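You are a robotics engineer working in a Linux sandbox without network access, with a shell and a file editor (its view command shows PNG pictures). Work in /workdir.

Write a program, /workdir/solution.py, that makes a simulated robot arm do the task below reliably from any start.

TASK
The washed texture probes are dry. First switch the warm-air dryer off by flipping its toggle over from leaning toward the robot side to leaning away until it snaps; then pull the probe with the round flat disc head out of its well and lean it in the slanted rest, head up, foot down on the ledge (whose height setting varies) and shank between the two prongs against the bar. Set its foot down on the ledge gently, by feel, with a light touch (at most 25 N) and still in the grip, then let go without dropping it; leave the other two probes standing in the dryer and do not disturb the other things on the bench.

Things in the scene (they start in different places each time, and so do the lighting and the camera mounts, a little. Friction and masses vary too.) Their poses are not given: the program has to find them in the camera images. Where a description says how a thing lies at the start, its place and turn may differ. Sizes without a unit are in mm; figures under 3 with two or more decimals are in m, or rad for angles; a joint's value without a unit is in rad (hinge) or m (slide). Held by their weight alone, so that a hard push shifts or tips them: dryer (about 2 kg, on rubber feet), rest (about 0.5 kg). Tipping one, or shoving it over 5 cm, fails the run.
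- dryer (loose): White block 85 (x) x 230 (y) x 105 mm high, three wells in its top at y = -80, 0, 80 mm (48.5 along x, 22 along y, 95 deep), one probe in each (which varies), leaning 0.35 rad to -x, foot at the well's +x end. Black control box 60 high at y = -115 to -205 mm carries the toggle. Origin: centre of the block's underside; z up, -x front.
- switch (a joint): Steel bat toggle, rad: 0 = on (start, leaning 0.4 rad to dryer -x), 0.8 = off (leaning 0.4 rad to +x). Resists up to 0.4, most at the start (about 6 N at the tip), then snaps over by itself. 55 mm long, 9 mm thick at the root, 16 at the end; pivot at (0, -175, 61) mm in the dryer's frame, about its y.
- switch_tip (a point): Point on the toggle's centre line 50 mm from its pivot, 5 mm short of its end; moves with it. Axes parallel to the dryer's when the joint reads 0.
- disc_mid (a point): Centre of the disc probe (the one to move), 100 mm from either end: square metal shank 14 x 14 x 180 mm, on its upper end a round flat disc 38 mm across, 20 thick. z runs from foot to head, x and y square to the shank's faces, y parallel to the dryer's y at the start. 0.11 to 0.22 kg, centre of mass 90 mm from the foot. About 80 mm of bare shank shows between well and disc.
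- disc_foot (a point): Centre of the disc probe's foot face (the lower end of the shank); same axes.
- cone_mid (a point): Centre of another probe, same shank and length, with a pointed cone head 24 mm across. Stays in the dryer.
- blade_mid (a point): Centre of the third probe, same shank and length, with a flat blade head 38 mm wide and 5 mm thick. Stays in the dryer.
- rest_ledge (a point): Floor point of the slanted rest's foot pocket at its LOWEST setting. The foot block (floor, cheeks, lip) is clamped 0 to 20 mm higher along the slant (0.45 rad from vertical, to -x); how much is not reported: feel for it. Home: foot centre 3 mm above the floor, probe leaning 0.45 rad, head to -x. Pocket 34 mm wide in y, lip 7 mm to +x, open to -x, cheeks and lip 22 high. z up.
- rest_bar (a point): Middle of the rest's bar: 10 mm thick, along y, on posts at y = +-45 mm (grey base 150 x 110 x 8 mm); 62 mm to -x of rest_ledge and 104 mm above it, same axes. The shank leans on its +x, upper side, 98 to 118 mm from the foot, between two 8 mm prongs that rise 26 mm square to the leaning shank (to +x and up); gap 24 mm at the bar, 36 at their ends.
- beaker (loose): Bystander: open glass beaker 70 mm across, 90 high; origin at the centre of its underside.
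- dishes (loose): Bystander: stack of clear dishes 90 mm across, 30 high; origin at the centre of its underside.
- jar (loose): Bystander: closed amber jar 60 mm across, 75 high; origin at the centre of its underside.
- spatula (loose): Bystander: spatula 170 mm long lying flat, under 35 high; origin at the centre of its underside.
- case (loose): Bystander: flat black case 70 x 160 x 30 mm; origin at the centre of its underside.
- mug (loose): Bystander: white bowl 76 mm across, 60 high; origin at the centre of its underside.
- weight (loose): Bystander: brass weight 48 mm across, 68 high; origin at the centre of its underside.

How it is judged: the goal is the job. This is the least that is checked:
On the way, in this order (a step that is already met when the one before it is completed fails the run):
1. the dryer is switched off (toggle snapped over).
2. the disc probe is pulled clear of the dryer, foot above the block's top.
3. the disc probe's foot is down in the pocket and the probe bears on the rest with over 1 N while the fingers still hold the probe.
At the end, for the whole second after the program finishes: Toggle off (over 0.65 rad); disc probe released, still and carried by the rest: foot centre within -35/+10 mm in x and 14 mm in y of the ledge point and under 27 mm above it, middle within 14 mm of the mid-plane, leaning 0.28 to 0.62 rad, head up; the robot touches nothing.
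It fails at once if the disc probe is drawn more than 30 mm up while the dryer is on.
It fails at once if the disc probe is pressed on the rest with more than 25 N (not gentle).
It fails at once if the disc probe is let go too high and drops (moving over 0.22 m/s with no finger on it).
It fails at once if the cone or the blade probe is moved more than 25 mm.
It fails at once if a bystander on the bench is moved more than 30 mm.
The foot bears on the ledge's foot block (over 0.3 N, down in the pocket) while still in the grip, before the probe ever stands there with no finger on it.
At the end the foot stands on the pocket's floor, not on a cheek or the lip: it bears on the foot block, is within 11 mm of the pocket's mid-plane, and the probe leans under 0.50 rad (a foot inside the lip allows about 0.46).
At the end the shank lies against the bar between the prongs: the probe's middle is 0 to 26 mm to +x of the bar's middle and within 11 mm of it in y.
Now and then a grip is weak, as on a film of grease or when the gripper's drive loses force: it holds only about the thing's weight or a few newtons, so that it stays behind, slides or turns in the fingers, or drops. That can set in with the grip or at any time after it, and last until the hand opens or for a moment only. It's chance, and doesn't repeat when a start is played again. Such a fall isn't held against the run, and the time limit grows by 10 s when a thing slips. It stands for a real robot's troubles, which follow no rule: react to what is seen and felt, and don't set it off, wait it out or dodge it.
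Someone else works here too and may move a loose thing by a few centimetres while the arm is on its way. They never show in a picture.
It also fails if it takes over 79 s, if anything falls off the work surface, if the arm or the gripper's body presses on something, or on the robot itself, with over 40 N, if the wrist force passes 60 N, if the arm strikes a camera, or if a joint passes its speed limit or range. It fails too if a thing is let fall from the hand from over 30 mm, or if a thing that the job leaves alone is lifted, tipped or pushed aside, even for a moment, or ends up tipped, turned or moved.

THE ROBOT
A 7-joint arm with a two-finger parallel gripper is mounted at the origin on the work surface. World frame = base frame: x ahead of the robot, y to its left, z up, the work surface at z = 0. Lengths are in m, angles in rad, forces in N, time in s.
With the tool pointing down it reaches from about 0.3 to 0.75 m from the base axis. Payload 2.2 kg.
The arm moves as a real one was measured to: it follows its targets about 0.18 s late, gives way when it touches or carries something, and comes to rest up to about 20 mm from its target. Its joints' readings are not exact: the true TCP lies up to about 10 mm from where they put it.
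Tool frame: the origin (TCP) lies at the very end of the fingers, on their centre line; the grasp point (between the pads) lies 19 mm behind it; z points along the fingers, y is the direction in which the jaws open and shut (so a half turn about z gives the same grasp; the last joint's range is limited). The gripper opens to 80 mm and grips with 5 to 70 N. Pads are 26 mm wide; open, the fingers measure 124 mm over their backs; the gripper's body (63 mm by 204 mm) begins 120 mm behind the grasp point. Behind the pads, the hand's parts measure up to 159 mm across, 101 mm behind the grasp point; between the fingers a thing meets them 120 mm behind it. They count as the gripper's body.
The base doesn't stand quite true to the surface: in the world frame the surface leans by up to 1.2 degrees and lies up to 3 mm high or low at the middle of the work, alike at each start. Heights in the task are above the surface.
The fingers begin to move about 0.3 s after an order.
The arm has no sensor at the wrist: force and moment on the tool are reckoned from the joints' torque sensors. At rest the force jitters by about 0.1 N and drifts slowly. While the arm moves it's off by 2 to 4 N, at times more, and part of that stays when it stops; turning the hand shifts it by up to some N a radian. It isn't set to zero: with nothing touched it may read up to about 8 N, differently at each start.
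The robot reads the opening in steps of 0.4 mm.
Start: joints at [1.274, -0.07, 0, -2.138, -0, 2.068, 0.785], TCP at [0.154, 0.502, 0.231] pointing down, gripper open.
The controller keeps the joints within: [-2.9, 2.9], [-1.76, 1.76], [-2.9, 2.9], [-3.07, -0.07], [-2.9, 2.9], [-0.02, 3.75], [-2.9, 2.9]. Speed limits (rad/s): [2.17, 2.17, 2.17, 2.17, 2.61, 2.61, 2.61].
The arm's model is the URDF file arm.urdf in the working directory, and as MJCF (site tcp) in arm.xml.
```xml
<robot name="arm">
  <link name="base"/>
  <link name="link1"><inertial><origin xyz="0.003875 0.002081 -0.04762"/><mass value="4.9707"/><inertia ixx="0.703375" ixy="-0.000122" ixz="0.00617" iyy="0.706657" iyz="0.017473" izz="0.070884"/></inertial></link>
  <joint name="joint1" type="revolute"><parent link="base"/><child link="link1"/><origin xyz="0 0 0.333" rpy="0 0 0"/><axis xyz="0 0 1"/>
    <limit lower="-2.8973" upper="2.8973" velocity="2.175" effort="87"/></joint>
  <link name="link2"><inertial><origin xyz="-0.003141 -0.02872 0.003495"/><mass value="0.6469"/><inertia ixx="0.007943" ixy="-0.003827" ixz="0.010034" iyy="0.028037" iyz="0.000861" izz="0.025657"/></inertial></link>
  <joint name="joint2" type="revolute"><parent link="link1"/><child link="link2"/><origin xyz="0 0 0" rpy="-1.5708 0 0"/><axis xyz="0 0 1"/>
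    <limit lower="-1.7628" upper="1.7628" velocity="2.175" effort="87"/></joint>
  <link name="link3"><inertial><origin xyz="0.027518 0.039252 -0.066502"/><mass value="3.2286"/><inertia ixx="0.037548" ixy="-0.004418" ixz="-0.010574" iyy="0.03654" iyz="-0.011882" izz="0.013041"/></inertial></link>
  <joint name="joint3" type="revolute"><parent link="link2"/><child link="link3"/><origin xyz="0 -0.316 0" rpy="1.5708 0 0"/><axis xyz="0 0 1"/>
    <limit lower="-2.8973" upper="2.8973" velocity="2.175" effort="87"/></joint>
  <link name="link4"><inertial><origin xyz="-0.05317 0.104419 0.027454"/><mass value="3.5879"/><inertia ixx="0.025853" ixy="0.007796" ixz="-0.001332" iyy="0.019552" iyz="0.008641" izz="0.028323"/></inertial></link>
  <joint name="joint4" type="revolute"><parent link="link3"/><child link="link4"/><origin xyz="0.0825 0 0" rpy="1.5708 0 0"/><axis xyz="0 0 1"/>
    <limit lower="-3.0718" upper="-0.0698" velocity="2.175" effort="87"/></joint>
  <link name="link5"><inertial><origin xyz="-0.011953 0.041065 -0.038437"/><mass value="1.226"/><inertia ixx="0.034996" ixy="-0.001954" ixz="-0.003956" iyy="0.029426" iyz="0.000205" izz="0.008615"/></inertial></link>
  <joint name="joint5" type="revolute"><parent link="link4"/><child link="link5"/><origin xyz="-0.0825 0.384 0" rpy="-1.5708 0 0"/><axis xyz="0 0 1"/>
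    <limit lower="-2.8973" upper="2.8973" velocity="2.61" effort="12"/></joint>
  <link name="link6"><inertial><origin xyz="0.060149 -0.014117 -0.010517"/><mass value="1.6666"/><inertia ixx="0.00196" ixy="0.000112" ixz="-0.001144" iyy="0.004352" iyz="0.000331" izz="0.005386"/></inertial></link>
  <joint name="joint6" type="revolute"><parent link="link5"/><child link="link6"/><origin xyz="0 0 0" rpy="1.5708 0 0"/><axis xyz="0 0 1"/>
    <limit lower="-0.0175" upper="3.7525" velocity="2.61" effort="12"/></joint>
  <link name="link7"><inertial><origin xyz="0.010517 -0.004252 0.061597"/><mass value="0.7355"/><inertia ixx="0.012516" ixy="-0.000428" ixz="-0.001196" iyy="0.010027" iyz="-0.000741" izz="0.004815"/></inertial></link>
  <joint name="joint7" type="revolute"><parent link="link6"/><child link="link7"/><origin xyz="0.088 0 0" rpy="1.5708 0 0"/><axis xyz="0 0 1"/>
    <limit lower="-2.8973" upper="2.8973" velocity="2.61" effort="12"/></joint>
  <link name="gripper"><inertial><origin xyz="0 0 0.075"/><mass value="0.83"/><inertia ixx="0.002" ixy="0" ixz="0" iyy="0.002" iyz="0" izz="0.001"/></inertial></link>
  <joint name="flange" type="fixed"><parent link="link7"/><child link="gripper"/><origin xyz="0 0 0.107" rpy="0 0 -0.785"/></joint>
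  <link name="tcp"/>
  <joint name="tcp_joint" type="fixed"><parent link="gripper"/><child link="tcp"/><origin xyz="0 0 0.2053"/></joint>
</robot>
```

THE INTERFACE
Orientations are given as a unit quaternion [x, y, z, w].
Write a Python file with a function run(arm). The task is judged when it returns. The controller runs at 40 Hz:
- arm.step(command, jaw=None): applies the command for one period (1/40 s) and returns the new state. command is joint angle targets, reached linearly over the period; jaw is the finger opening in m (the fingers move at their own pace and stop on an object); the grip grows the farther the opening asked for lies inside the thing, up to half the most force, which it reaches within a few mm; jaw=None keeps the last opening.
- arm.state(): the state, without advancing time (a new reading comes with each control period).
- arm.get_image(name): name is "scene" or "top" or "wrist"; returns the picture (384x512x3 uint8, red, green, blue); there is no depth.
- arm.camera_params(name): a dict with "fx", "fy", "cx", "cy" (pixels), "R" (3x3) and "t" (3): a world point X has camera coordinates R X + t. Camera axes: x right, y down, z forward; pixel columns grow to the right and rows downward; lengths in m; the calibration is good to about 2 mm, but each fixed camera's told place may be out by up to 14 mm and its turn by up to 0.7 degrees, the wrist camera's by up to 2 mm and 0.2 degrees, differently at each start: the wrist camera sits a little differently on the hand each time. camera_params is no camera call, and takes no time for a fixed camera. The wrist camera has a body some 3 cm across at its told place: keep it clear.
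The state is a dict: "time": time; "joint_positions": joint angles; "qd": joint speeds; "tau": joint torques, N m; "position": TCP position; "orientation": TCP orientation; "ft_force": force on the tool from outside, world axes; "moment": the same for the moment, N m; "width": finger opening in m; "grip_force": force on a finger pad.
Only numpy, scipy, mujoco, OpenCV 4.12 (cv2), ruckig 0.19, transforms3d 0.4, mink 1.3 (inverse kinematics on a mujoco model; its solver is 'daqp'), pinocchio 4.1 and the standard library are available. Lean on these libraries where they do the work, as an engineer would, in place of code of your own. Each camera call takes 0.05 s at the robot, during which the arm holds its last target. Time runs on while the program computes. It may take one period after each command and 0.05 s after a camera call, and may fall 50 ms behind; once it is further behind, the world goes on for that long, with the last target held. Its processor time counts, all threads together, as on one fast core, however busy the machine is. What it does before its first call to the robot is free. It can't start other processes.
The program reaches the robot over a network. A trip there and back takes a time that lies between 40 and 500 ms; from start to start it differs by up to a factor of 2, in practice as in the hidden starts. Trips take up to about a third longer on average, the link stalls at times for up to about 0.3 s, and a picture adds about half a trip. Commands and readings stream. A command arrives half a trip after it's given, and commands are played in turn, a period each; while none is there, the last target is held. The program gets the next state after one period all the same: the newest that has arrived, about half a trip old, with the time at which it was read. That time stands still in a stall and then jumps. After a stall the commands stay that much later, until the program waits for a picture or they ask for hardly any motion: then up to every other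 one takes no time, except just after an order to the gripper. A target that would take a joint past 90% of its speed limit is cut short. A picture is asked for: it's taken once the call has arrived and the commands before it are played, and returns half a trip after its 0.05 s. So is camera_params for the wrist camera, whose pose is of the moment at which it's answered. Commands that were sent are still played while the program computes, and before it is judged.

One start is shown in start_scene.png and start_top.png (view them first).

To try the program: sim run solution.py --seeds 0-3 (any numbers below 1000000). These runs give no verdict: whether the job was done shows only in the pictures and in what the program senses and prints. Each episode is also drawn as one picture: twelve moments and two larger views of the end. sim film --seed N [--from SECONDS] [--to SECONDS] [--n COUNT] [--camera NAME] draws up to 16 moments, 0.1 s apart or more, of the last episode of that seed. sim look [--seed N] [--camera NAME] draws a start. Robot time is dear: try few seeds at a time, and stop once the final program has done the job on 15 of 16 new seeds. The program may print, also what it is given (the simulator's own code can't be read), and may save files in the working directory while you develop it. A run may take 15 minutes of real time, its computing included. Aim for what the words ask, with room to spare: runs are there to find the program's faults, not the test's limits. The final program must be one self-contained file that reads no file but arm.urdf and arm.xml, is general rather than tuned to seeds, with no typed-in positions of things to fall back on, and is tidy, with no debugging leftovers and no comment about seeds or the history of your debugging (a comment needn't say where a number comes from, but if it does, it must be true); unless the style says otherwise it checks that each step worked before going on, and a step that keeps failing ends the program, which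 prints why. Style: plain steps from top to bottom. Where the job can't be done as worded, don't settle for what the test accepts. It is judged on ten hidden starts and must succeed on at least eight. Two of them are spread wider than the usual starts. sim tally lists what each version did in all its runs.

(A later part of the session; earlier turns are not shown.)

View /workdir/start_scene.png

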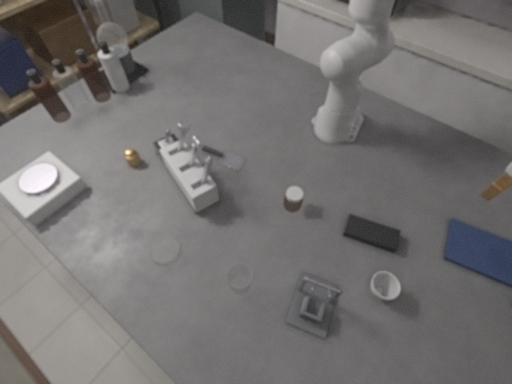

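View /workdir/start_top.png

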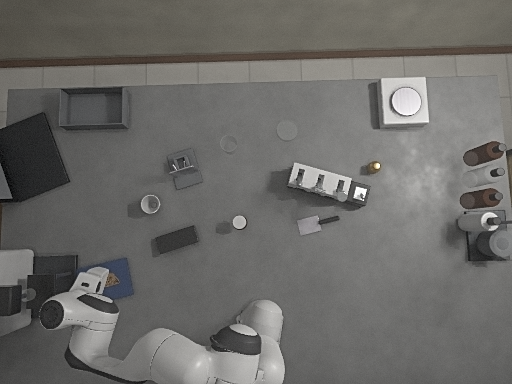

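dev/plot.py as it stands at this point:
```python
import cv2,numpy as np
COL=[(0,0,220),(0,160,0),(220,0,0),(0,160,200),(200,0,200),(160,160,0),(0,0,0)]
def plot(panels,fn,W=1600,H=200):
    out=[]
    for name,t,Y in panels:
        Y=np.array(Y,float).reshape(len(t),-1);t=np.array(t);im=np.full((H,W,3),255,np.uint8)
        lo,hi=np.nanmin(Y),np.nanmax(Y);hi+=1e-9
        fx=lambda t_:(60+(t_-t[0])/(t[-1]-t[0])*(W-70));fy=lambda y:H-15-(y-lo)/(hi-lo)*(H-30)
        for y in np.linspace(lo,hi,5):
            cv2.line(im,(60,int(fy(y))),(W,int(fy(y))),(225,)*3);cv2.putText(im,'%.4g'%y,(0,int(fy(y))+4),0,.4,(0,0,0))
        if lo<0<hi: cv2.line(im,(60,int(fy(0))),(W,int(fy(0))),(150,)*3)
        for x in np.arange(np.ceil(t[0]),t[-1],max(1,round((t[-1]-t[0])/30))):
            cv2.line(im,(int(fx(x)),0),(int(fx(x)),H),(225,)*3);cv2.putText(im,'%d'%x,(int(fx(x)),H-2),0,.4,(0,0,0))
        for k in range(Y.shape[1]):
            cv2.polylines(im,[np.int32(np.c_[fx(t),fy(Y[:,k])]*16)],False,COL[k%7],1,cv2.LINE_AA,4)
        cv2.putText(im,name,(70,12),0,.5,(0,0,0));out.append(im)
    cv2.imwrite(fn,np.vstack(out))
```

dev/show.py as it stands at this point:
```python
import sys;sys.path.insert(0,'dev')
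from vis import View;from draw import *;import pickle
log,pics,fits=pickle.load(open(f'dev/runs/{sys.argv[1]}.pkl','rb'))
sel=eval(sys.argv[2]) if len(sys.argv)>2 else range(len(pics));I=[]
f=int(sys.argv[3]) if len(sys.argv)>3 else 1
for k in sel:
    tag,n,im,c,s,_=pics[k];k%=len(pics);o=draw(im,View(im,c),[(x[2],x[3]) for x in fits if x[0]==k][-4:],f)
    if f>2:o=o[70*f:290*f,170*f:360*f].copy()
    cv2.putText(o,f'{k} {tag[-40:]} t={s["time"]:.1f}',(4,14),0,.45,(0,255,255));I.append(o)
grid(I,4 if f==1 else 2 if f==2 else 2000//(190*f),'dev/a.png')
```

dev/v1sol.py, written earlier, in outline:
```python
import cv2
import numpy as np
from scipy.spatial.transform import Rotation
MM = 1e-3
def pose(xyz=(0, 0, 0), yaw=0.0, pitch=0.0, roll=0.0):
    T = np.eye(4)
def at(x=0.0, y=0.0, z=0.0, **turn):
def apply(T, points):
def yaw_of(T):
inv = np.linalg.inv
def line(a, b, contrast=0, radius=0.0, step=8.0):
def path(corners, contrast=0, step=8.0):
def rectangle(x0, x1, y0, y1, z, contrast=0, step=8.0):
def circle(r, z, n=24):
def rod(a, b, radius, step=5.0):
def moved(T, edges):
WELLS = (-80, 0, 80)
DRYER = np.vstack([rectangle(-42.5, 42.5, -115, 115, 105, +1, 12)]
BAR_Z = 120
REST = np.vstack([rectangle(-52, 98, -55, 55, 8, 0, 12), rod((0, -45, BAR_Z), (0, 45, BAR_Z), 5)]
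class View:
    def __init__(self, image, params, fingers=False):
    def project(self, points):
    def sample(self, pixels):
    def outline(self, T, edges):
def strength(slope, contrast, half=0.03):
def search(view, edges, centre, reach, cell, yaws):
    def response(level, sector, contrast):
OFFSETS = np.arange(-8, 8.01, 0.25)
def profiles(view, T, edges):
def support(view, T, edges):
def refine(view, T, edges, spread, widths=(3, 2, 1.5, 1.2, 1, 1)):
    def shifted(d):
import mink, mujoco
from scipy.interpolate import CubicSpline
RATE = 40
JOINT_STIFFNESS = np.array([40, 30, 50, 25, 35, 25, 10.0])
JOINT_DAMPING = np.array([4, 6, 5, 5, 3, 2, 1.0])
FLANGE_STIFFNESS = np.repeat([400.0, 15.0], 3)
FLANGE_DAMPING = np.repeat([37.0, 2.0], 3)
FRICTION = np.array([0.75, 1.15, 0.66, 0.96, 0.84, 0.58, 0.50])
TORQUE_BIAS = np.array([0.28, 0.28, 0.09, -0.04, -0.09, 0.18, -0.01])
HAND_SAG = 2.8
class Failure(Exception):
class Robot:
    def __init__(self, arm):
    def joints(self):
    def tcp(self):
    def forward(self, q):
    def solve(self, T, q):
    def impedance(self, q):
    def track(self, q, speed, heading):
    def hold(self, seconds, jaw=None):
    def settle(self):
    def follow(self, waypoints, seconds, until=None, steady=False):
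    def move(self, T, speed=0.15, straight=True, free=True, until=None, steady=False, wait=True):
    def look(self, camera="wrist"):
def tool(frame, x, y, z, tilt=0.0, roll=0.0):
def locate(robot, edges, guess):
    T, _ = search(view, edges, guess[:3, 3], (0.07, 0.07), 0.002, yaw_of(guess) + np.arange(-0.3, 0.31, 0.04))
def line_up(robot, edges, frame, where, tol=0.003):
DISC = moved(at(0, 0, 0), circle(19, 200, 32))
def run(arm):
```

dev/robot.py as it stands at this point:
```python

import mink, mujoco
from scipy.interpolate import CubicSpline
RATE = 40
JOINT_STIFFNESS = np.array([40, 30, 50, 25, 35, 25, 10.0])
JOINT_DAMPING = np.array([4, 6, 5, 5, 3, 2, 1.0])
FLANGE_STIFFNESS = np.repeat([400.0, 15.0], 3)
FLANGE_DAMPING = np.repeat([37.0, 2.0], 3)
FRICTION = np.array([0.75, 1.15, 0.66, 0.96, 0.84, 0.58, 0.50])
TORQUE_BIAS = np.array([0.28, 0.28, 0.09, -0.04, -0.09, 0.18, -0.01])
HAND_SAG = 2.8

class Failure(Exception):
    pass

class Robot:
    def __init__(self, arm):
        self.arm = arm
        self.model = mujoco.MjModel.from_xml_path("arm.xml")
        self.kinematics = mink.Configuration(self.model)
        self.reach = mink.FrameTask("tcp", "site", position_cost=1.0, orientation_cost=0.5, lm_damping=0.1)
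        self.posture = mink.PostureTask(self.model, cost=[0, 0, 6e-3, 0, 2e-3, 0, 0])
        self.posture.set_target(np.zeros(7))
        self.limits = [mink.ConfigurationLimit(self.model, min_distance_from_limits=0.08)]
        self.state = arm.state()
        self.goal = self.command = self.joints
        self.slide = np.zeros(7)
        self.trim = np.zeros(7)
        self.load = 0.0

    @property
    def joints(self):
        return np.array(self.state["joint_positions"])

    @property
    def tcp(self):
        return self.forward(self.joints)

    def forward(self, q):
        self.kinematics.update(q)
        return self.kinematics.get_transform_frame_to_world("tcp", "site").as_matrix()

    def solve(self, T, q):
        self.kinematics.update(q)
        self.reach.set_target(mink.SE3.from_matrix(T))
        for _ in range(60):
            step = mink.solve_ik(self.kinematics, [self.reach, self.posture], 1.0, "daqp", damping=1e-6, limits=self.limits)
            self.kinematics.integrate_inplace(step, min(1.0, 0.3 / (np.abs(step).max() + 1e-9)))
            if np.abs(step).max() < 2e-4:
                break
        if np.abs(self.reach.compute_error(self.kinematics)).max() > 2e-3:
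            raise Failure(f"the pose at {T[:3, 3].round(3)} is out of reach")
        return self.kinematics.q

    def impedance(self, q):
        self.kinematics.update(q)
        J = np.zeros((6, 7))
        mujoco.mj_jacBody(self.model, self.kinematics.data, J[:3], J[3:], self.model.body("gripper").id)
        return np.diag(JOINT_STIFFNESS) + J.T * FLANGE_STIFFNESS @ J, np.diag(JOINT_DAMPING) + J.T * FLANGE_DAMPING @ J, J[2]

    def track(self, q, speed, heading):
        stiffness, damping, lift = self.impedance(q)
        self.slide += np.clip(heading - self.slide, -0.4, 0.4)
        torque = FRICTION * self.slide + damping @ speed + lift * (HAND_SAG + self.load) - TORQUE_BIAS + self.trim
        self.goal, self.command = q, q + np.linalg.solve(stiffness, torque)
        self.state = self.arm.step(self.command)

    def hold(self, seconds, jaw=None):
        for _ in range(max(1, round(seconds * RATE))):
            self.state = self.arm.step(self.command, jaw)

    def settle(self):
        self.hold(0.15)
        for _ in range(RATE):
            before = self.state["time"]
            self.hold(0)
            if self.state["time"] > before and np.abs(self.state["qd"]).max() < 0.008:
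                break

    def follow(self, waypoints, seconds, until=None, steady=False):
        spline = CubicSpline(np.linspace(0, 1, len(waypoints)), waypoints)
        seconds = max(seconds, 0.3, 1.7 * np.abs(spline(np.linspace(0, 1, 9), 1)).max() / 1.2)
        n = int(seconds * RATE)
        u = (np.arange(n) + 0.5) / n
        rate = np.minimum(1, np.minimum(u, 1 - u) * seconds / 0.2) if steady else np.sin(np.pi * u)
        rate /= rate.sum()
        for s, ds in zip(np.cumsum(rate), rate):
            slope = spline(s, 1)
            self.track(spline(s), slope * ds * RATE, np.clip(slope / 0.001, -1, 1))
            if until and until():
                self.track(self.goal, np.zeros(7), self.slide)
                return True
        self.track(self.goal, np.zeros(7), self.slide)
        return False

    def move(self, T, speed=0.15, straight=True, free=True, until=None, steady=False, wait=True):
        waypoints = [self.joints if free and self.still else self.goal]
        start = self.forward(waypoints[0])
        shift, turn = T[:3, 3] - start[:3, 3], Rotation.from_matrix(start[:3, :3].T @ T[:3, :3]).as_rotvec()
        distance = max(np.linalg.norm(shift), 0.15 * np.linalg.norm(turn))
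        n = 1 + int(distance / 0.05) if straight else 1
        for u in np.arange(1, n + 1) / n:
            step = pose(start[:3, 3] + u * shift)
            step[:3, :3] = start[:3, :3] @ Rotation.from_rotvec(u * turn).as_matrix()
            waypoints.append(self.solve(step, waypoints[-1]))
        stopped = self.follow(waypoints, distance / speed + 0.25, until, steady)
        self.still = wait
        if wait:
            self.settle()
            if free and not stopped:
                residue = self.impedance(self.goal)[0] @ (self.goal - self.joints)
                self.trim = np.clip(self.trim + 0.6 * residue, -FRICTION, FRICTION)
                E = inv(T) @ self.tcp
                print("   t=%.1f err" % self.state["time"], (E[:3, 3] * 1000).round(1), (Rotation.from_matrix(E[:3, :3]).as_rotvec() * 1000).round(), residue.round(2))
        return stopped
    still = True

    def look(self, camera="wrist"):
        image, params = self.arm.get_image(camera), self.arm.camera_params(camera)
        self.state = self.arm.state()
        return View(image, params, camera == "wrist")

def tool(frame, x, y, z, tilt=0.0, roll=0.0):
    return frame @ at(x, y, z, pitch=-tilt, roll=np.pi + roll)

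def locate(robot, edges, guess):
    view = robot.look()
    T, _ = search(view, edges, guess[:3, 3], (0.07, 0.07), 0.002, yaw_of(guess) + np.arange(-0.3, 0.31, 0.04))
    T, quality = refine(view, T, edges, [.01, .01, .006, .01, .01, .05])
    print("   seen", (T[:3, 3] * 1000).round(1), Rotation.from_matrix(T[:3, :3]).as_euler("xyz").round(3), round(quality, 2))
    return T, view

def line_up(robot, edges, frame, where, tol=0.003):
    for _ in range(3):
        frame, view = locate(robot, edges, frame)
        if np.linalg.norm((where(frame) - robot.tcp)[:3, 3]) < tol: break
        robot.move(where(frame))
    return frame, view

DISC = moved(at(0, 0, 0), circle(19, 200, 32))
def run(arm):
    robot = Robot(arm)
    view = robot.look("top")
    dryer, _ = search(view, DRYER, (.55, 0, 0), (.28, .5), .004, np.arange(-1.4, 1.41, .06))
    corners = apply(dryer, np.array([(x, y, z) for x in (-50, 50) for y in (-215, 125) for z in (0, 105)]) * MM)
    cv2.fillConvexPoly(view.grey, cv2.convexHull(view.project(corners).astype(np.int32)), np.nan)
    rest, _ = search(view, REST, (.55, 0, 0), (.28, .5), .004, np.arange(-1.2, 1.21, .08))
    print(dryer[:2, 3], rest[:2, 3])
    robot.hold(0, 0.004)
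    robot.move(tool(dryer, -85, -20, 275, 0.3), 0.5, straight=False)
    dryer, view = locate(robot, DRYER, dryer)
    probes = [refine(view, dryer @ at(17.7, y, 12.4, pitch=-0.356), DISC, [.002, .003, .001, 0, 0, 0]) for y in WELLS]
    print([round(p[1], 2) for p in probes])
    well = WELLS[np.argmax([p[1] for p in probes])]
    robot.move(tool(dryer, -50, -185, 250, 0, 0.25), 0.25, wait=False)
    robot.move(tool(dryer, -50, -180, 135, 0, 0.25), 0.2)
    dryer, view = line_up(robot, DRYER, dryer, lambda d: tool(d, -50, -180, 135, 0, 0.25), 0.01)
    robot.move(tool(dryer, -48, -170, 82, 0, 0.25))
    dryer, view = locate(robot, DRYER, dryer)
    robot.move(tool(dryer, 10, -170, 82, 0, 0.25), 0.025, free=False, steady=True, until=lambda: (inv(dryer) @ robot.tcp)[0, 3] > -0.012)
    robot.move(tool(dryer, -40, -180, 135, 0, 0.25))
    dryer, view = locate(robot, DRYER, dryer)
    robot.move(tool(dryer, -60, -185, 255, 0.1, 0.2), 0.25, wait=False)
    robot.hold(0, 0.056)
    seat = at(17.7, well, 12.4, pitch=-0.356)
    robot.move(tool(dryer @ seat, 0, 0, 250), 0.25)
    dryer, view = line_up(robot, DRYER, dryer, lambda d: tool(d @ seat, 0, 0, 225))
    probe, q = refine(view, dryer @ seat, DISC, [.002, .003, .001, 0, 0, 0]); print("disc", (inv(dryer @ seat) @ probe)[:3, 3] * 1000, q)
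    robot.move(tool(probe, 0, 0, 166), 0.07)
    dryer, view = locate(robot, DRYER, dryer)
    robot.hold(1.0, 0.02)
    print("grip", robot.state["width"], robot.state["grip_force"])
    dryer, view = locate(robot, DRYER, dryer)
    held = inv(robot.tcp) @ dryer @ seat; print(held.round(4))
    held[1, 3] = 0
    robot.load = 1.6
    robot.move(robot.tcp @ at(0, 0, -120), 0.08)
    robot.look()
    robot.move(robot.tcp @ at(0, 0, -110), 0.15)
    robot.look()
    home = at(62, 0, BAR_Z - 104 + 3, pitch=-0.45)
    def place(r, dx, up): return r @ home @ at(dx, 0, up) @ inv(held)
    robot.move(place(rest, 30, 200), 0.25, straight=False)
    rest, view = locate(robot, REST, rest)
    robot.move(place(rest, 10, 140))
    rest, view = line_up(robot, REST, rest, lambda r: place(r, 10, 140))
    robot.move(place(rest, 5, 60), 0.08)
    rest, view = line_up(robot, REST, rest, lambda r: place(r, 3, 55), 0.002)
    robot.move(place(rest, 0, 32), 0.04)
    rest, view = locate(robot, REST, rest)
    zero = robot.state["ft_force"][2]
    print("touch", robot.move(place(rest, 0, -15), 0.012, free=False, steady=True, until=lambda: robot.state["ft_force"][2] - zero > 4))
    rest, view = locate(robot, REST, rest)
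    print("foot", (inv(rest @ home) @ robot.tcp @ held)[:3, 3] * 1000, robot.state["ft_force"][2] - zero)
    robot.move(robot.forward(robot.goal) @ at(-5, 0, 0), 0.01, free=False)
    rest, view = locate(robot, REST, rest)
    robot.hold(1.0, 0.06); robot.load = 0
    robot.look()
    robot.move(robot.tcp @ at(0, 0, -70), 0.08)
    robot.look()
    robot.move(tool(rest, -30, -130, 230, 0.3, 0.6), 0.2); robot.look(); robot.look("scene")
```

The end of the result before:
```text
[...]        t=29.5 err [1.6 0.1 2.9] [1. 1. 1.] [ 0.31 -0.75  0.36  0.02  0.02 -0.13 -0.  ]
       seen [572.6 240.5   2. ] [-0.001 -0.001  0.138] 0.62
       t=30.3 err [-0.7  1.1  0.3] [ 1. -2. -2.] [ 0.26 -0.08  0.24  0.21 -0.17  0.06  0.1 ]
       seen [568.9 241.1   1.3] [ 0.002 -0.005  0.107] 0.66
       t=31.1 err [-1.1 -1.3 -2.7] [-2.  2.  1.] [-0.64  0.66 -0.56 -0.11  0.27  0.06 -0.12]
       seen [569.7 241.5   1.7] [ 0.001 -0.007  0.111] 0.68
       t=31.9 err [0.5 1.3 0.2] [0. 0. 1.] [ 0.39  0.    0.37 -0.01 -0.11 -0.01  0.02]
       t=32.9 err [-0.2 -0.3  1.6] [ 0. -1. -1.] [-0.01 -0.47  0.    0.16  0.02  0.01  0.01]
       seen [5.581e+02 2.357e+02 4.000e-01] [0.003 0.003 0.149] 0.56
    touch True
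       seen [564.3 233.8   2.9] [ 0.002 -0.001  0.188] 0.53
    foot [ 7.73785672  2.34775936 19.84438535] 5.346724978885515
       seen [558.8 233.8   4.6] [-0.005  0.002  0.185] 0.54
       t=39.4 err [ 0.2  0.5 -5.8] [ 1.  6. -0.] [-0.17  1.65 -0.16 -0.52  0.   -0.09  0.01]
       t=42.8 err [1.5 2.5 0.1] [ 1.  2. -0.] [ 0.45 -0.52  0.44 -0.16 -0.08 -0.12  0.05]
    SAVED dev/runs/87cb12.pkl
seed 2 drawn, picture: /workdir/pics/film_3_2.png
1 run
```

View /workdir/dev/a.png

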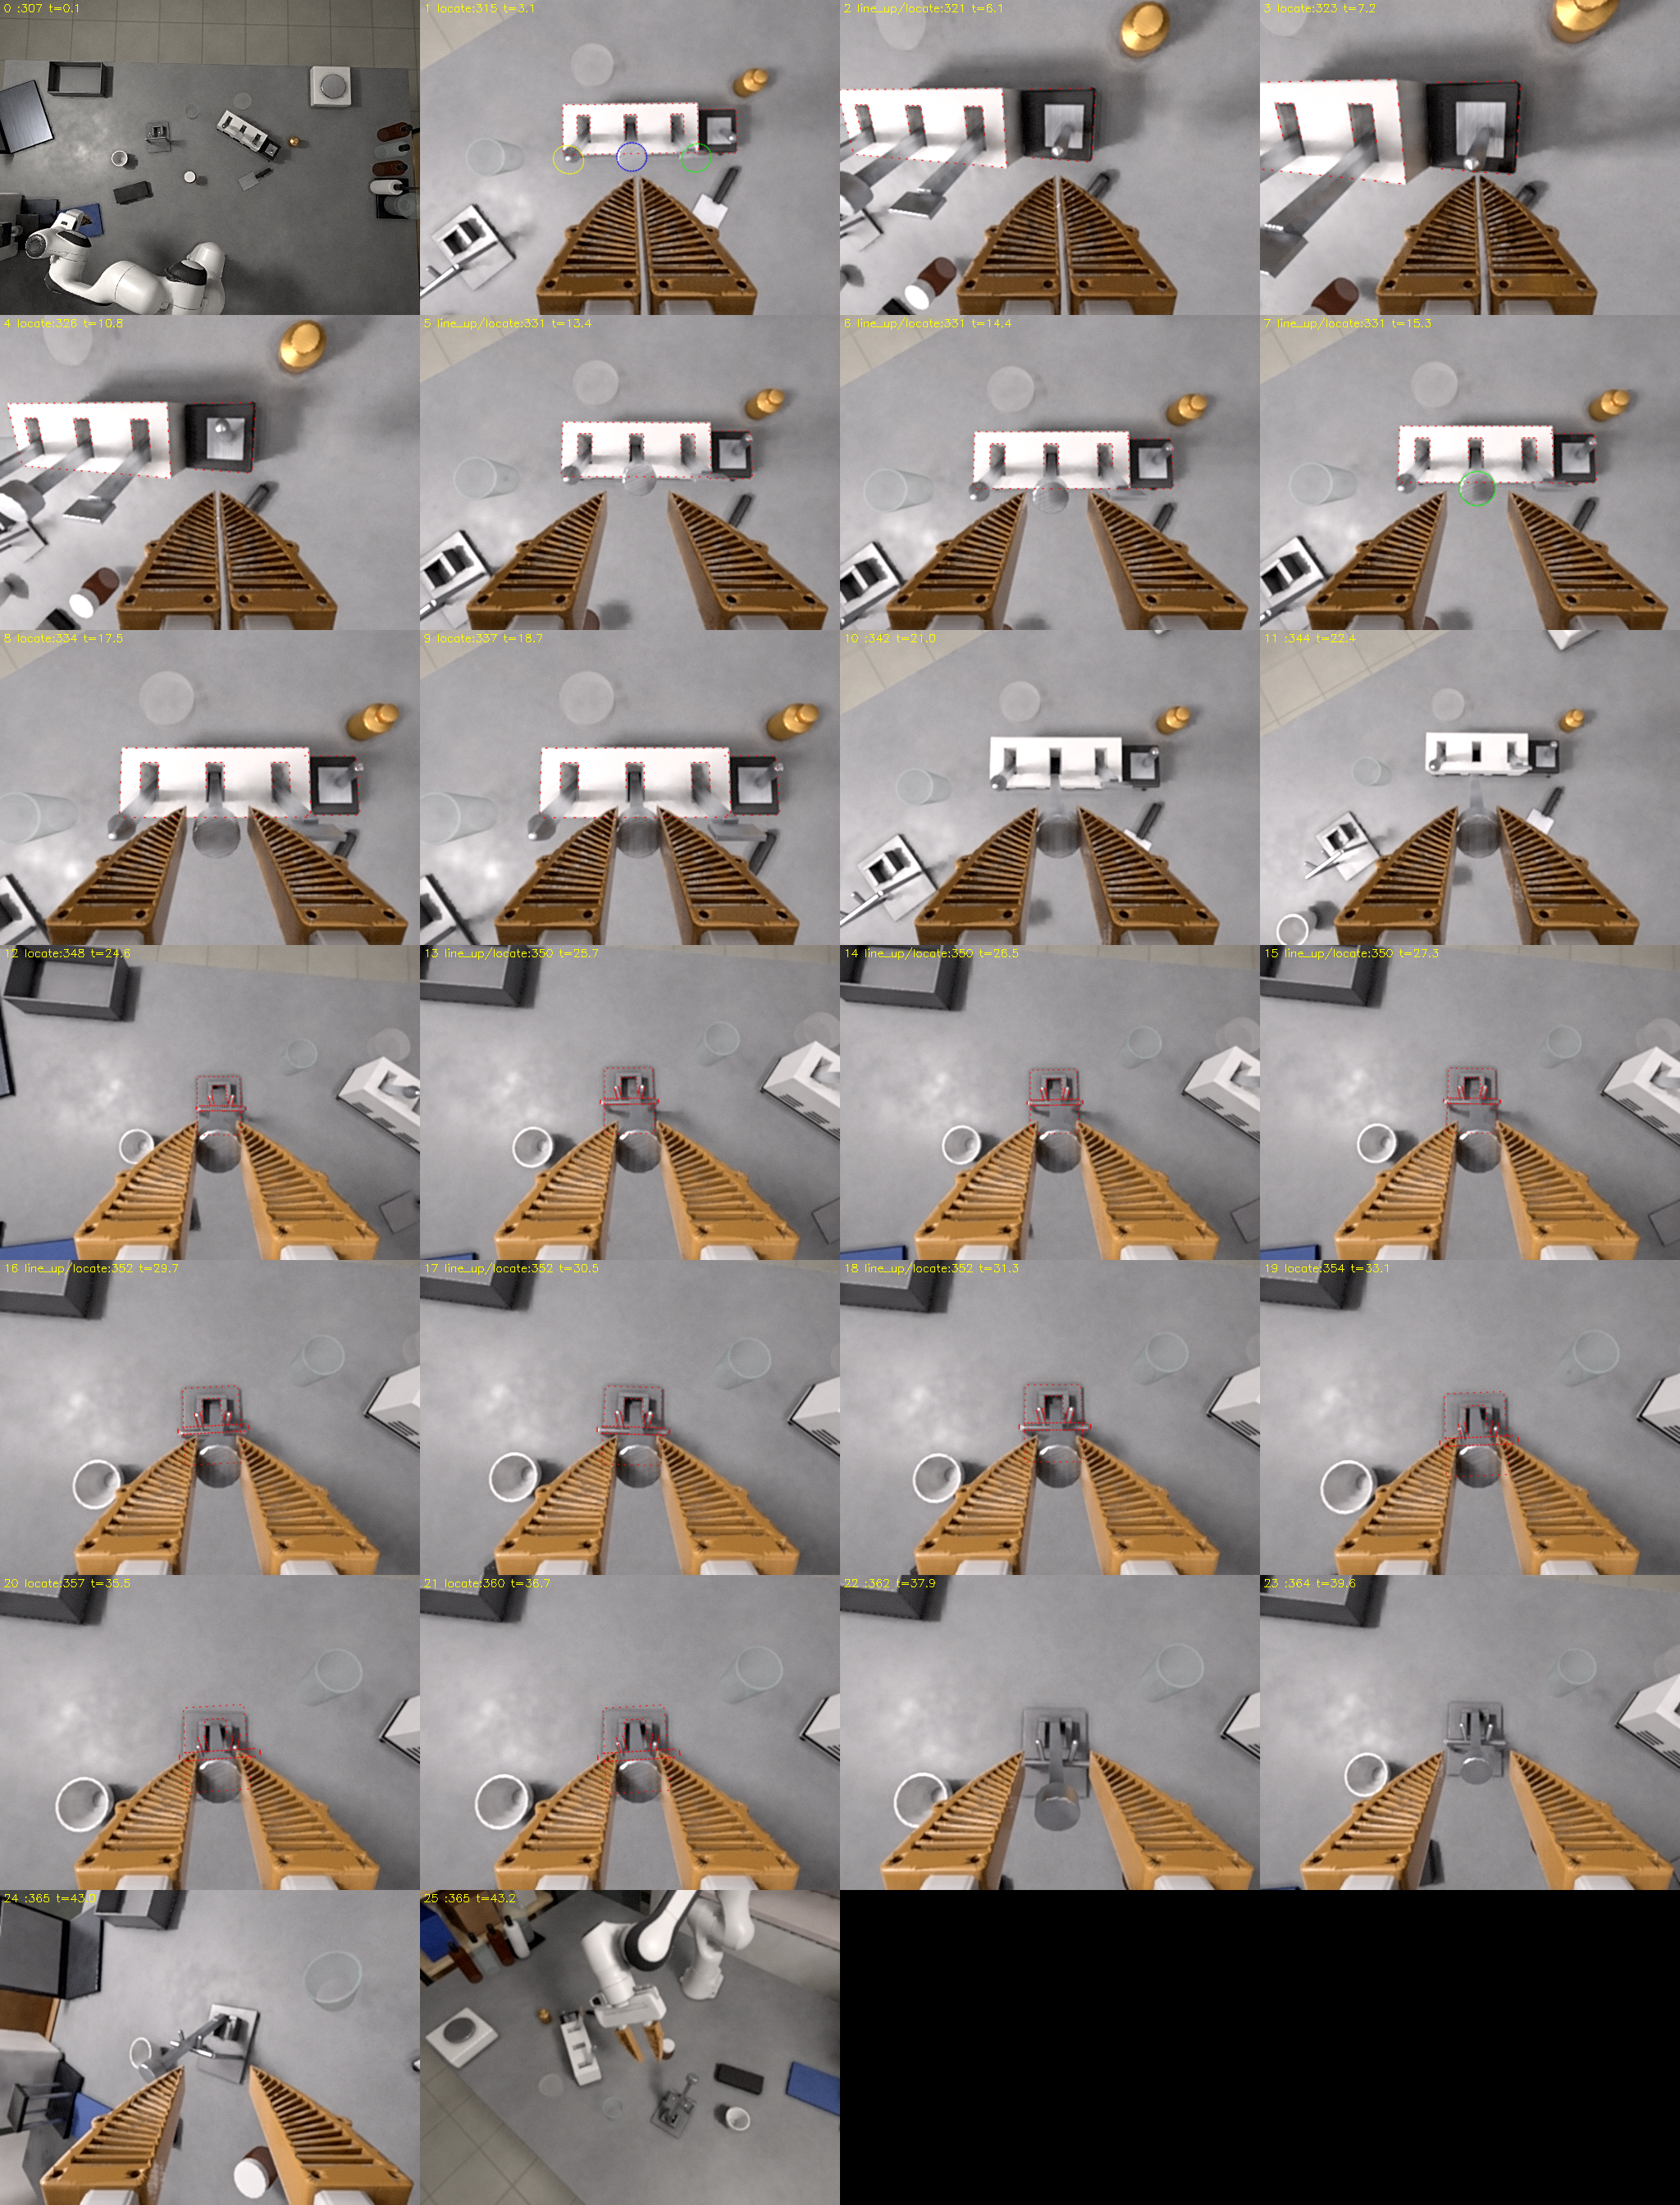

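```bash
cd /workdir; cat > dev/tr.py <<'EOF'
import sys;sys.path.insert(0,'dev')
from plot import *;import pickle
log,pics,fits=pickle.load(open(f'dev/runs/{sys.argv[1]}.pkl','rb'))
a,b=(float(sys.argv[2]),float(sys.argv[3])) if len(sys.argv)>2 else (0,99)
log=[l for l in log if a<=l[1]['time']<=b];t=[s['time'] for _,s in log];g=lambda k:np.array([s[k] for _,s in log])
plot([('p',t,g('position')-g('position')[-1]),('qd',t,np.clip(g('qd'),-.1,.1)),('F',t,g('ft_force')),('M',t,g('moment')),('width',t,g('width')),('grip',t,g('grip_force'))],'dev/b.png',1800,220)
EOF
python3 dev/tr.py a_2 20 42; python3 dev/show.py a_2 "[11,13,16,18,19,20,21,22,23]" 3; sim film --seed 2 --from 32.4 --to 33.5 --n 12 --camera wrist
```

View /workdir/dev/a.png

View /workdir/dev/b.png

```text
picture: /workdir/pics/part_0_2.png
```

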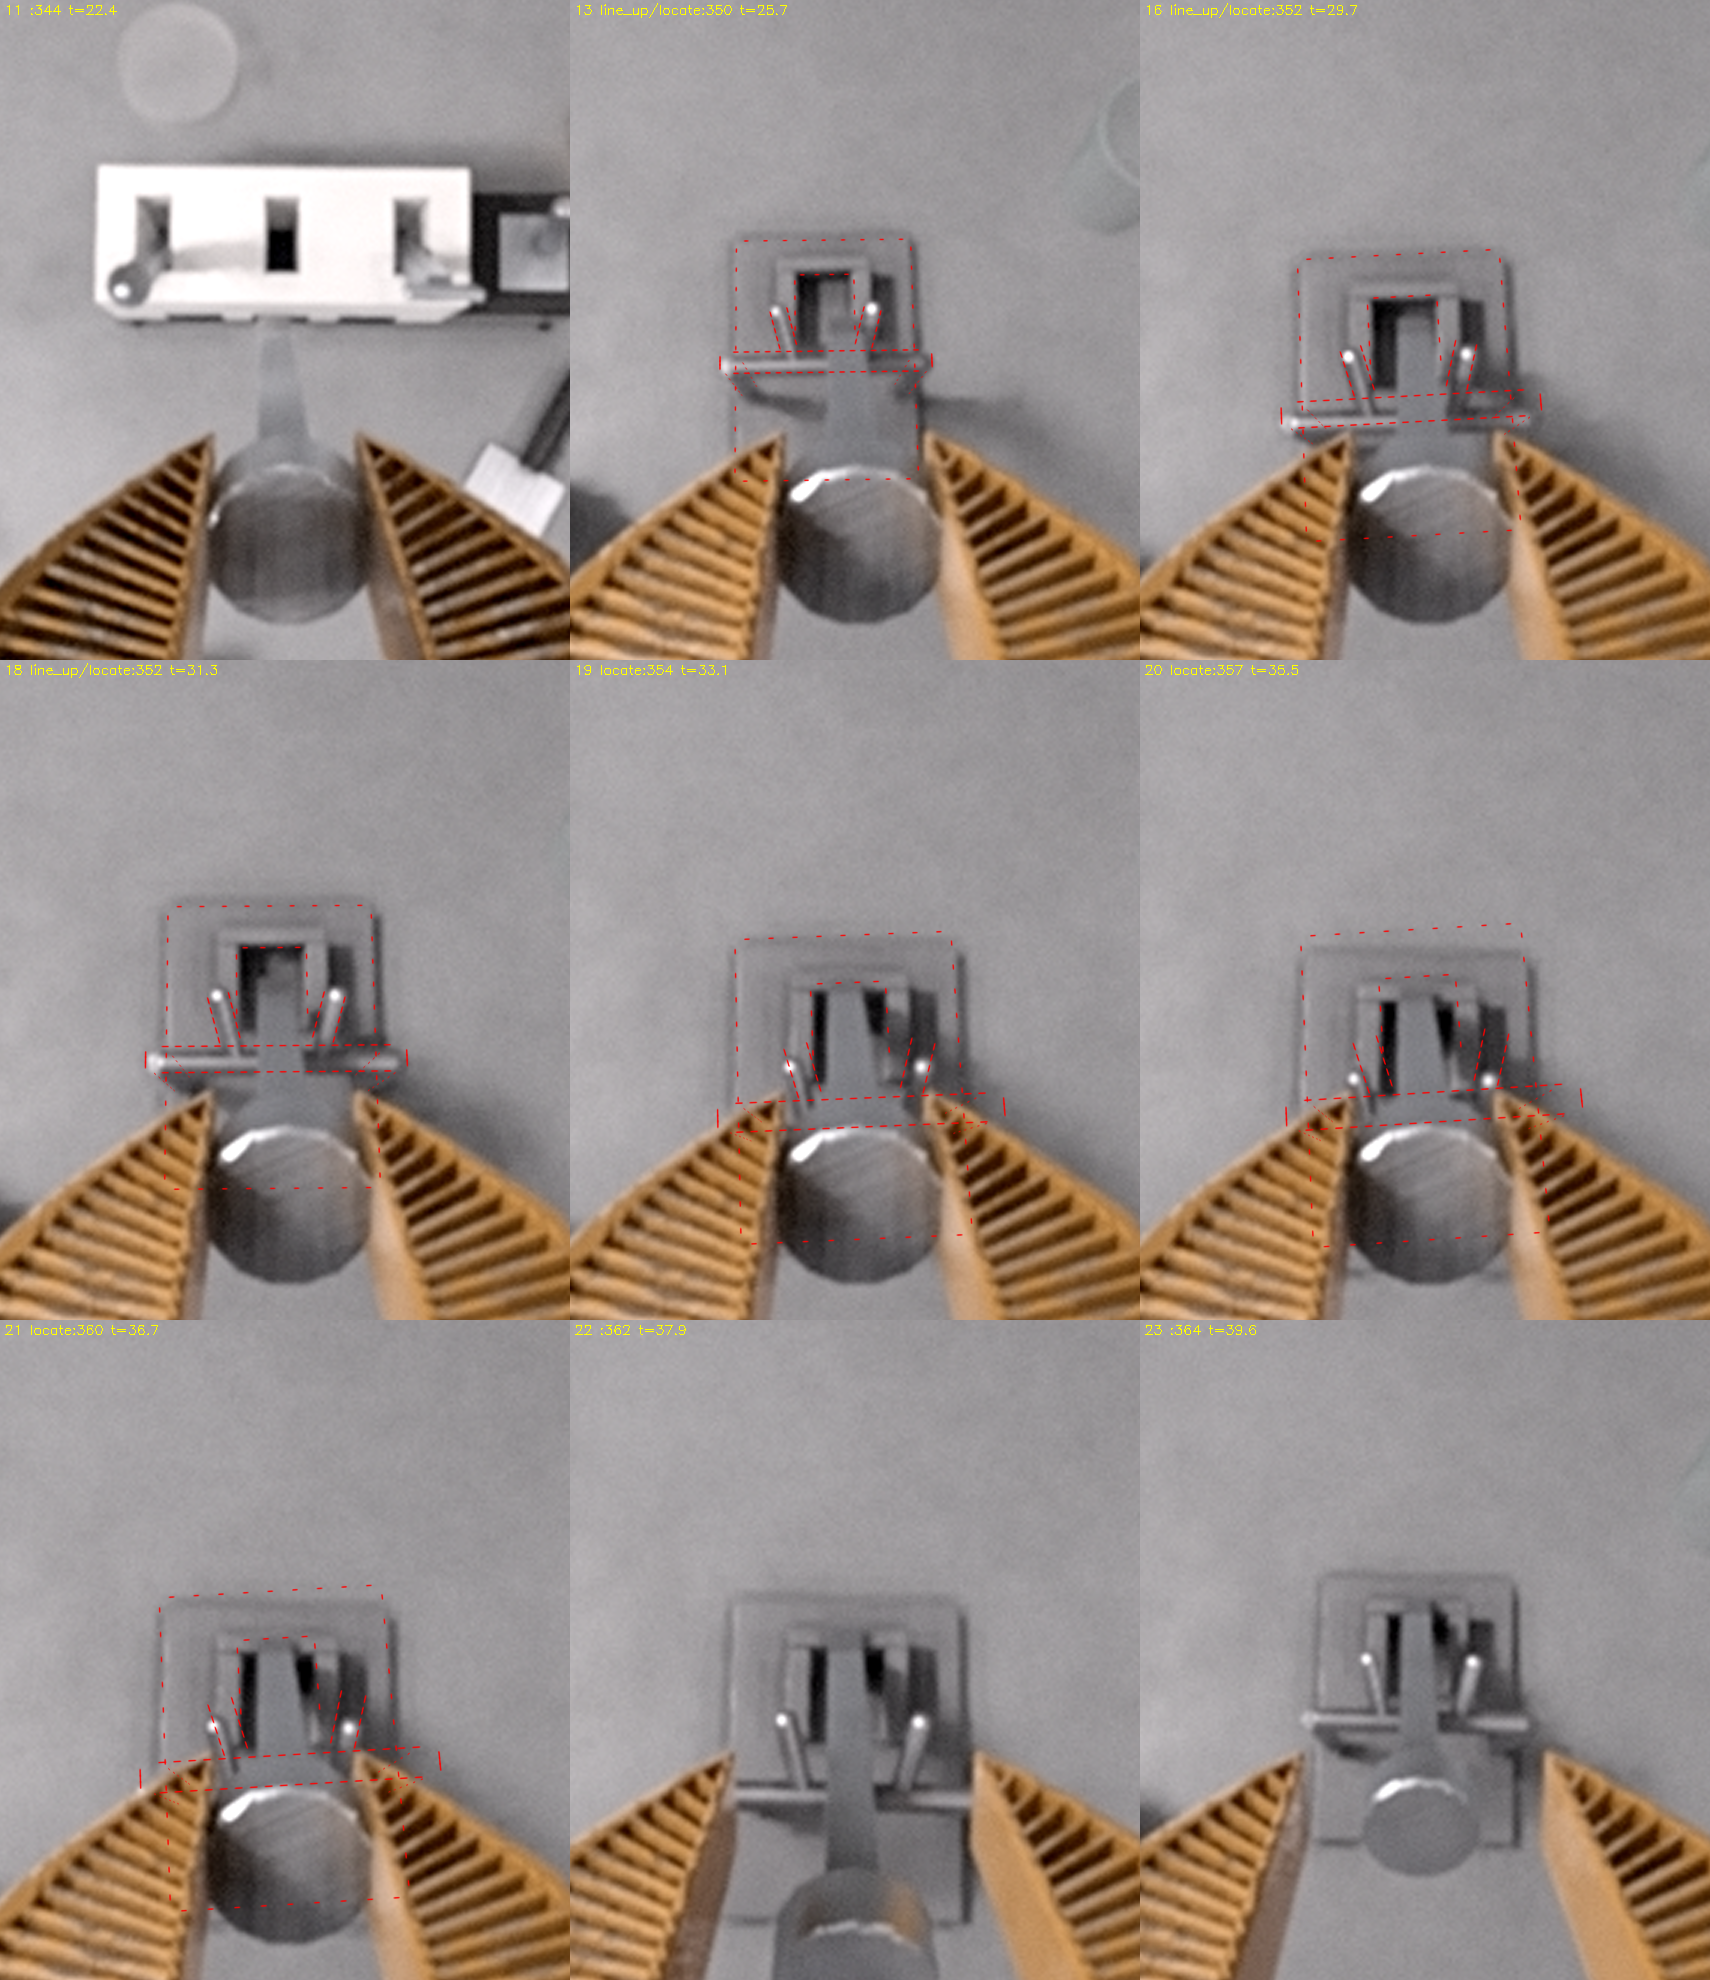

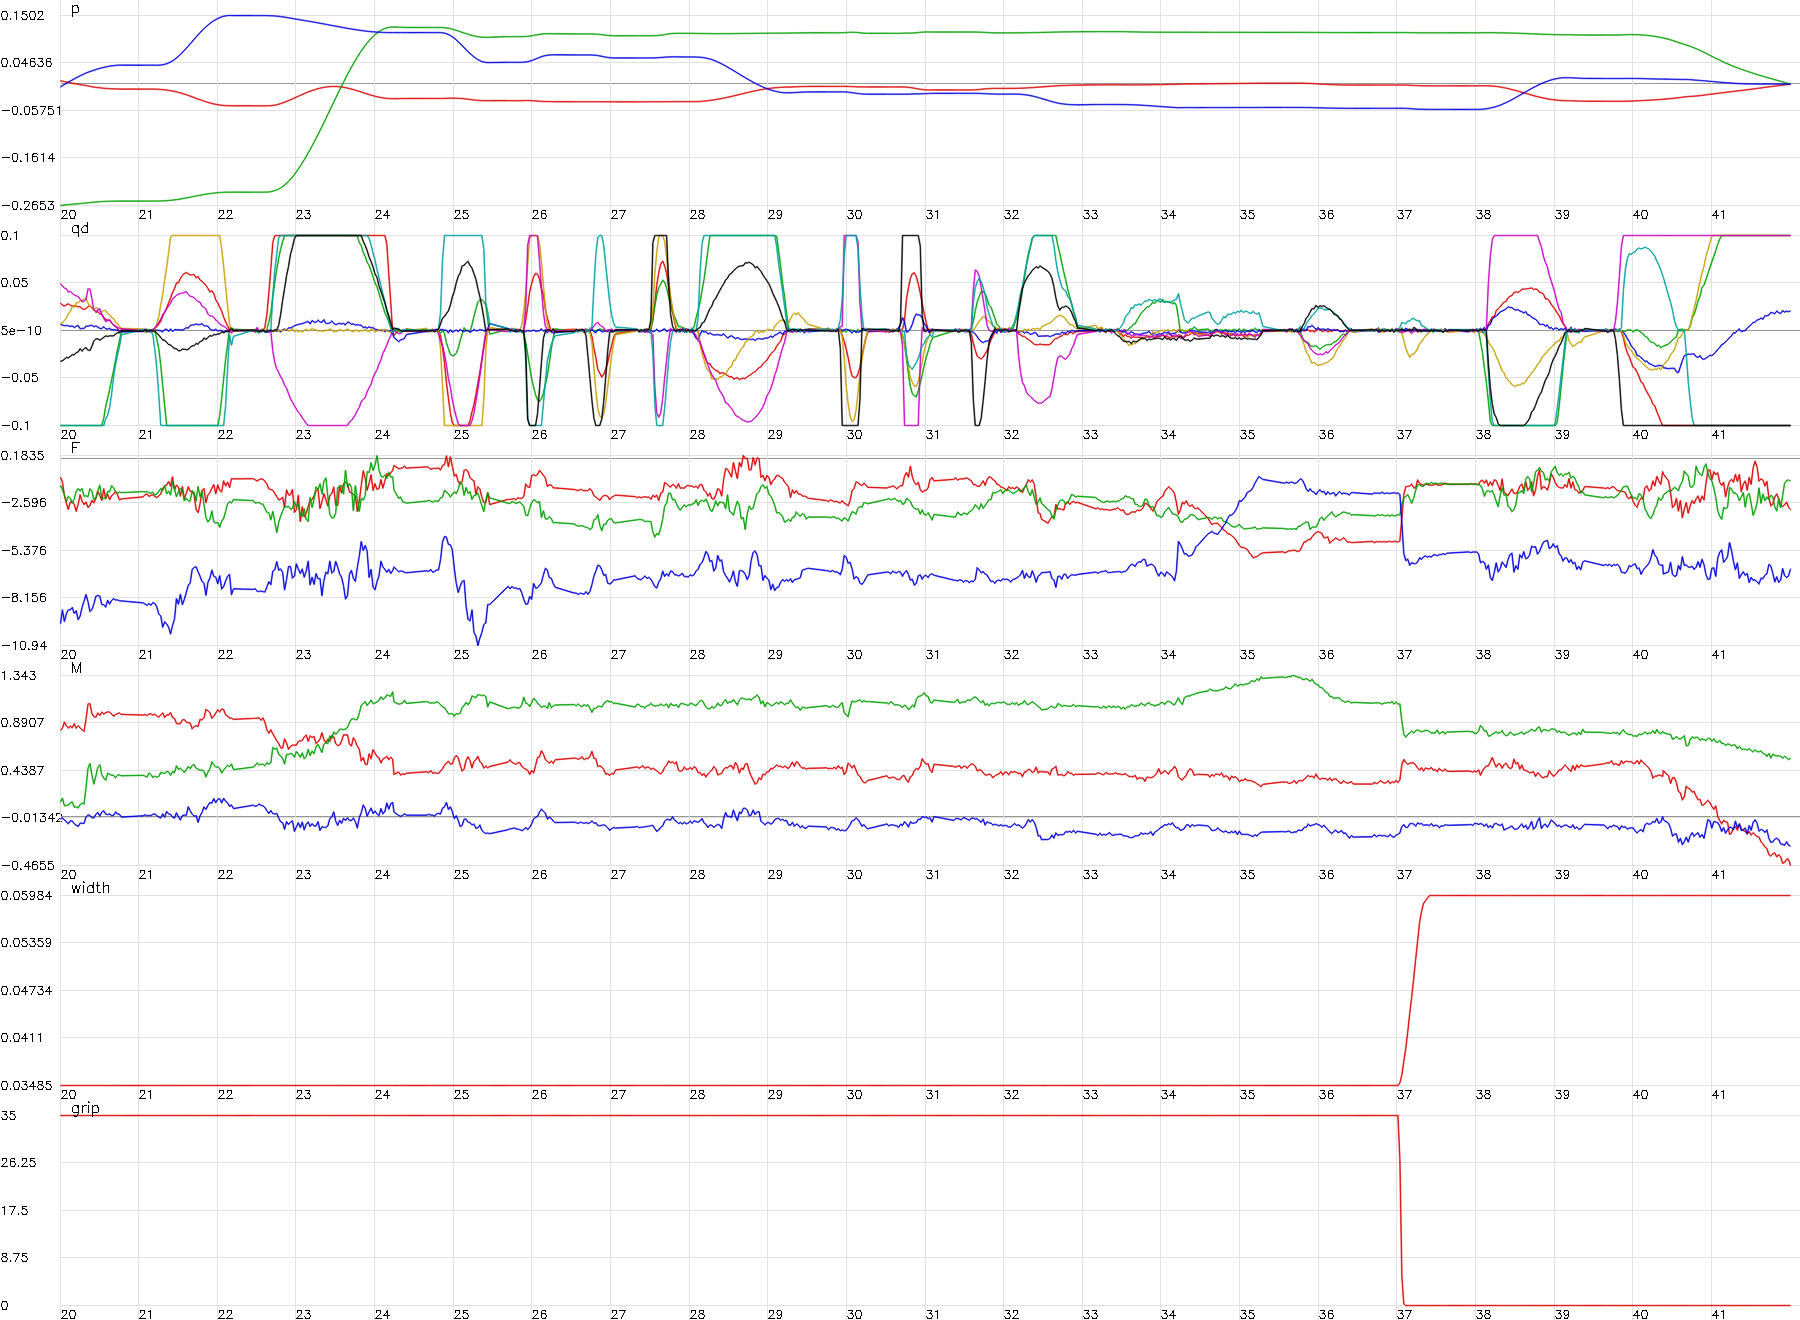

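```bash
cd /workdir; python3 - <<'EOF'
s=open('dev/robot.py').read()
a=s.index('    def impedance(');b=s.index('    def hold(')
s=s[:a]+'''    def impedance(self, q):
        self.kinematics.update(q)
        J = np.zeros((6, 7))
        mujoco.mj_jacBody(self.model, self.kinematics.data, J[:3], J[3:], self.model.body("gripper").id)
        return np.diag(JOINT_STIFFNESS) + J.T * FLANGE_STIFFNESS @ J, np.diag(JOINT_DAMPING) + J.T * FLANGE_DAMPING @ J, J[2]

    def track(self, q, speed, acceleration, heading):
        stiffness, damping, lift = self.impedance(q)
        inertial = np.zeros(7)
        mujoco.mj_makeM(self.model, self.kinematics.data)
        mujoco.mj_mulM(self.model, self.kinematics.data, inertial, acceleration)
        self.slide += np.clip(heading - self.slide, -0.5, 0.5)
        torque = inertial + damping @ speed + FRICTION * self.slide + lift * (HAND_SAG + self.load) - TORQUE_BIAS + self.trim
        self.goal, self.command = q, q + np.linalg.solve(stiffness, torque)
        self.state = self.arm.step(self.command)

'''+s[b:]
a=s.index('    def follow(');b=s.index('    def move(')
s=s[:a]+'''    def follow(self, waypoints, seconds, until=None, steady=False):
        spline = CubicSpline(np.linspace(0, 1, len(waypoints)), waypoints)
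        seconds = max(seconds, 1.7 * np.abs(spline(np.linspace(0, 1, 9), 1)).max() / 1.2)
        n = int(seconds * RATE)
        u = (np.arange(n) + 0.5) / n
        rate = np.sin(np.pi / 2 * np.minimum(1, np.minimum(u, 1 - u) / (0.2 / seconds if steady else 0.4))) ** 2
        progress = np.r_[0, 0, np.cumsum(rate) / rate.sum(), 1, 1]
        q = spline(progress)
        speed = np.gradient(q, axis=0) * RATE
        acceleration = np.gradient(speed, axis=0) * RATE
        heading = np.clip(spline(progress, 1) / 0.001, -1, 1)
        for sample in zip(q, speed, acceleration, heading):
            self.track(*sample)
            if until and until():
                break
        self.track(self.goal, np.zeros(7), np.zeros(7), self.slide)
        return bool(until and until())

'''+s[b:]
s=s.replace("distance / speed + 0.25","distance / speed + 0.35")
open('dev/robot.py','w').write(s)
EOF
cat > dev/fake.py <<'EOF'
import numpy as np,mujoco
class Fake:
    def __init__(s,x,q):
        s.M=M=mujoco.MjModel.from_xml_path('arm.xml');s.D=mujoco.MjData(M);M.opt.gravity[:]=0;M.opt.timestep=.005;M.opt.integrator=3
        M.dof_solref[:]=[.01,1];M.dof_solimp[:,:2]=.9999;M.dof_frictionloss[:]=x[7:14];M.dof_damping[:]=x[14:21];s.x=x;s.D.qpos[:]=q;s.Q=[np.array(q)]*5;s.t=0
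    def state(s): return dict(time=s.t,joint_positions=s.D.qpos.copy(),qd=s.D.qvel+np.random.randn(7)*.001,ft_force=np.zeros(3),width=.035)
    def step(s,c,jaw=None):
        s.Q.append(np.array(c));a,b=s.Q[-6:-4];M,D,x=s.M,s.D,s.x;J=np.zeros((6,7))
        for k in range(5):
            mujoco.mj_step1(M,D);mujoco.mj_jacBody(M,D,J[:3],J[3:],M.nbody-1);e=a+(b-a)*(k+1)/5-D.qpos
            w=np.repeat(x[:2],3)*(J@e)-np.repeat(x[2:4],3)*(J@D.qvel);w[2]-=x[4]
            D.qfrc_applied[:]=np.array([40,30,50,25,35,25,10.])*e+J.T@w+x[21:];mujoco.mj_step2(M,D)
        s.t+=.025;return s.state()
EOF
cat dev/vis.py dev/robot.py > dev/v1sol.py; cat > dev/t4.py <<'EOF'
import sys;sys.path.insert(0,'dev')
from v1sol import *;from fake import Fake
r=Robot(Fake(np.load('dev/e2_x.npy'),[1.274,-.07,0,-2.138,0,2.068,.785]));d=pose((.61,-.17,0),-.54);R=pose((.57,.24,0),.1)
r.move(tool(d,-85,-20,275,.3),.5,straight=False)
r.move(tool(d,-50,-185,250,0,.25),.25,wait=False);r.move(tool(d,-50,-180,135,0,.25),.2);r.move(tool(d,-48,-170,82,0,.25));r.move(tool(d,-40,-180,135,0,.25))
r.move(tool(d,-50,0,250),.25);r.move(tool(d,-52,3,249));r.move(tool(d,-50,0,170),.08);r.move(tool(d,-120,0,390),.15);r.move(tool(R,0,0,320),.25,straight=False);r.move(tool(R,0,0,240),.1);r.move(tool(R,2,-2,240),.1)
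EOF
python3 dev/t4.py
```

```text
   t=2.4 err [-0.1 -0.2  0.2] [-0. -0. -0.] [-0.03 -0.05 -0.08  0.03 -0.01  0.   -0.  ]
   t=5.1 err [0.3 0.4 0.7] [-0. -0. -1.] [ 0.03 -0.24  0.03  0.06  0.01 -0.    0.03]
   t=6.1 err [-0.   0.1  0.1] [-0. -0. -0.] [ 0.   -0.03  0.    0.02  0.   -0.    0.01]
   t=7.1 err [-0.3 -0.3 -0.5] [0. 0. 1.] [-0.02  0.17 -0.01 -0.04 -0.01  0.02 -0.02]
   t=8.6 err [-0.1 -0.   0. ] [ 0. -0.  1.] [-0.02 -0.    0.01  0.02 -0.01  0.01 -0.01]
   t=9.2 err [0.2 0.1 0. ] [ 0.  0. -0.] [ 0.02 -0.02  0.05 -0.01 -0.   -0.01  0.01]
   t=10.8 err [ 0.1 -0.1  0. ] [ 0. -0. -1.] [-0.01 -0.02 -0.05 -0.02 -0.   -0.01  0.02]
   t=13.0 err [-0.3  0.1  0. ] [ 0. -0.  0.] [ 0.01  0.04  0.01  0.04 -0.    0.01 -0.01]
   t=15.1 err [-0.1 -0.2  0.1] [ 0. -0. -1.] [-0.09 -0.04 -0.06  0.02 -0.01  0.01  0.03]
   t=16.5 err [ 0.2 -0.3  0.1] [ 0.  0. -1.] [-0.08 -0.05 -0.06 -0.03 -0.01 -0.02  0.02]
   t=17.2 err [-0.1  0.4 -0.1] [ 0. -0.  1.] [ 0.12  0.05  0.1   0.03 -0.    0.01 -0.02]
```

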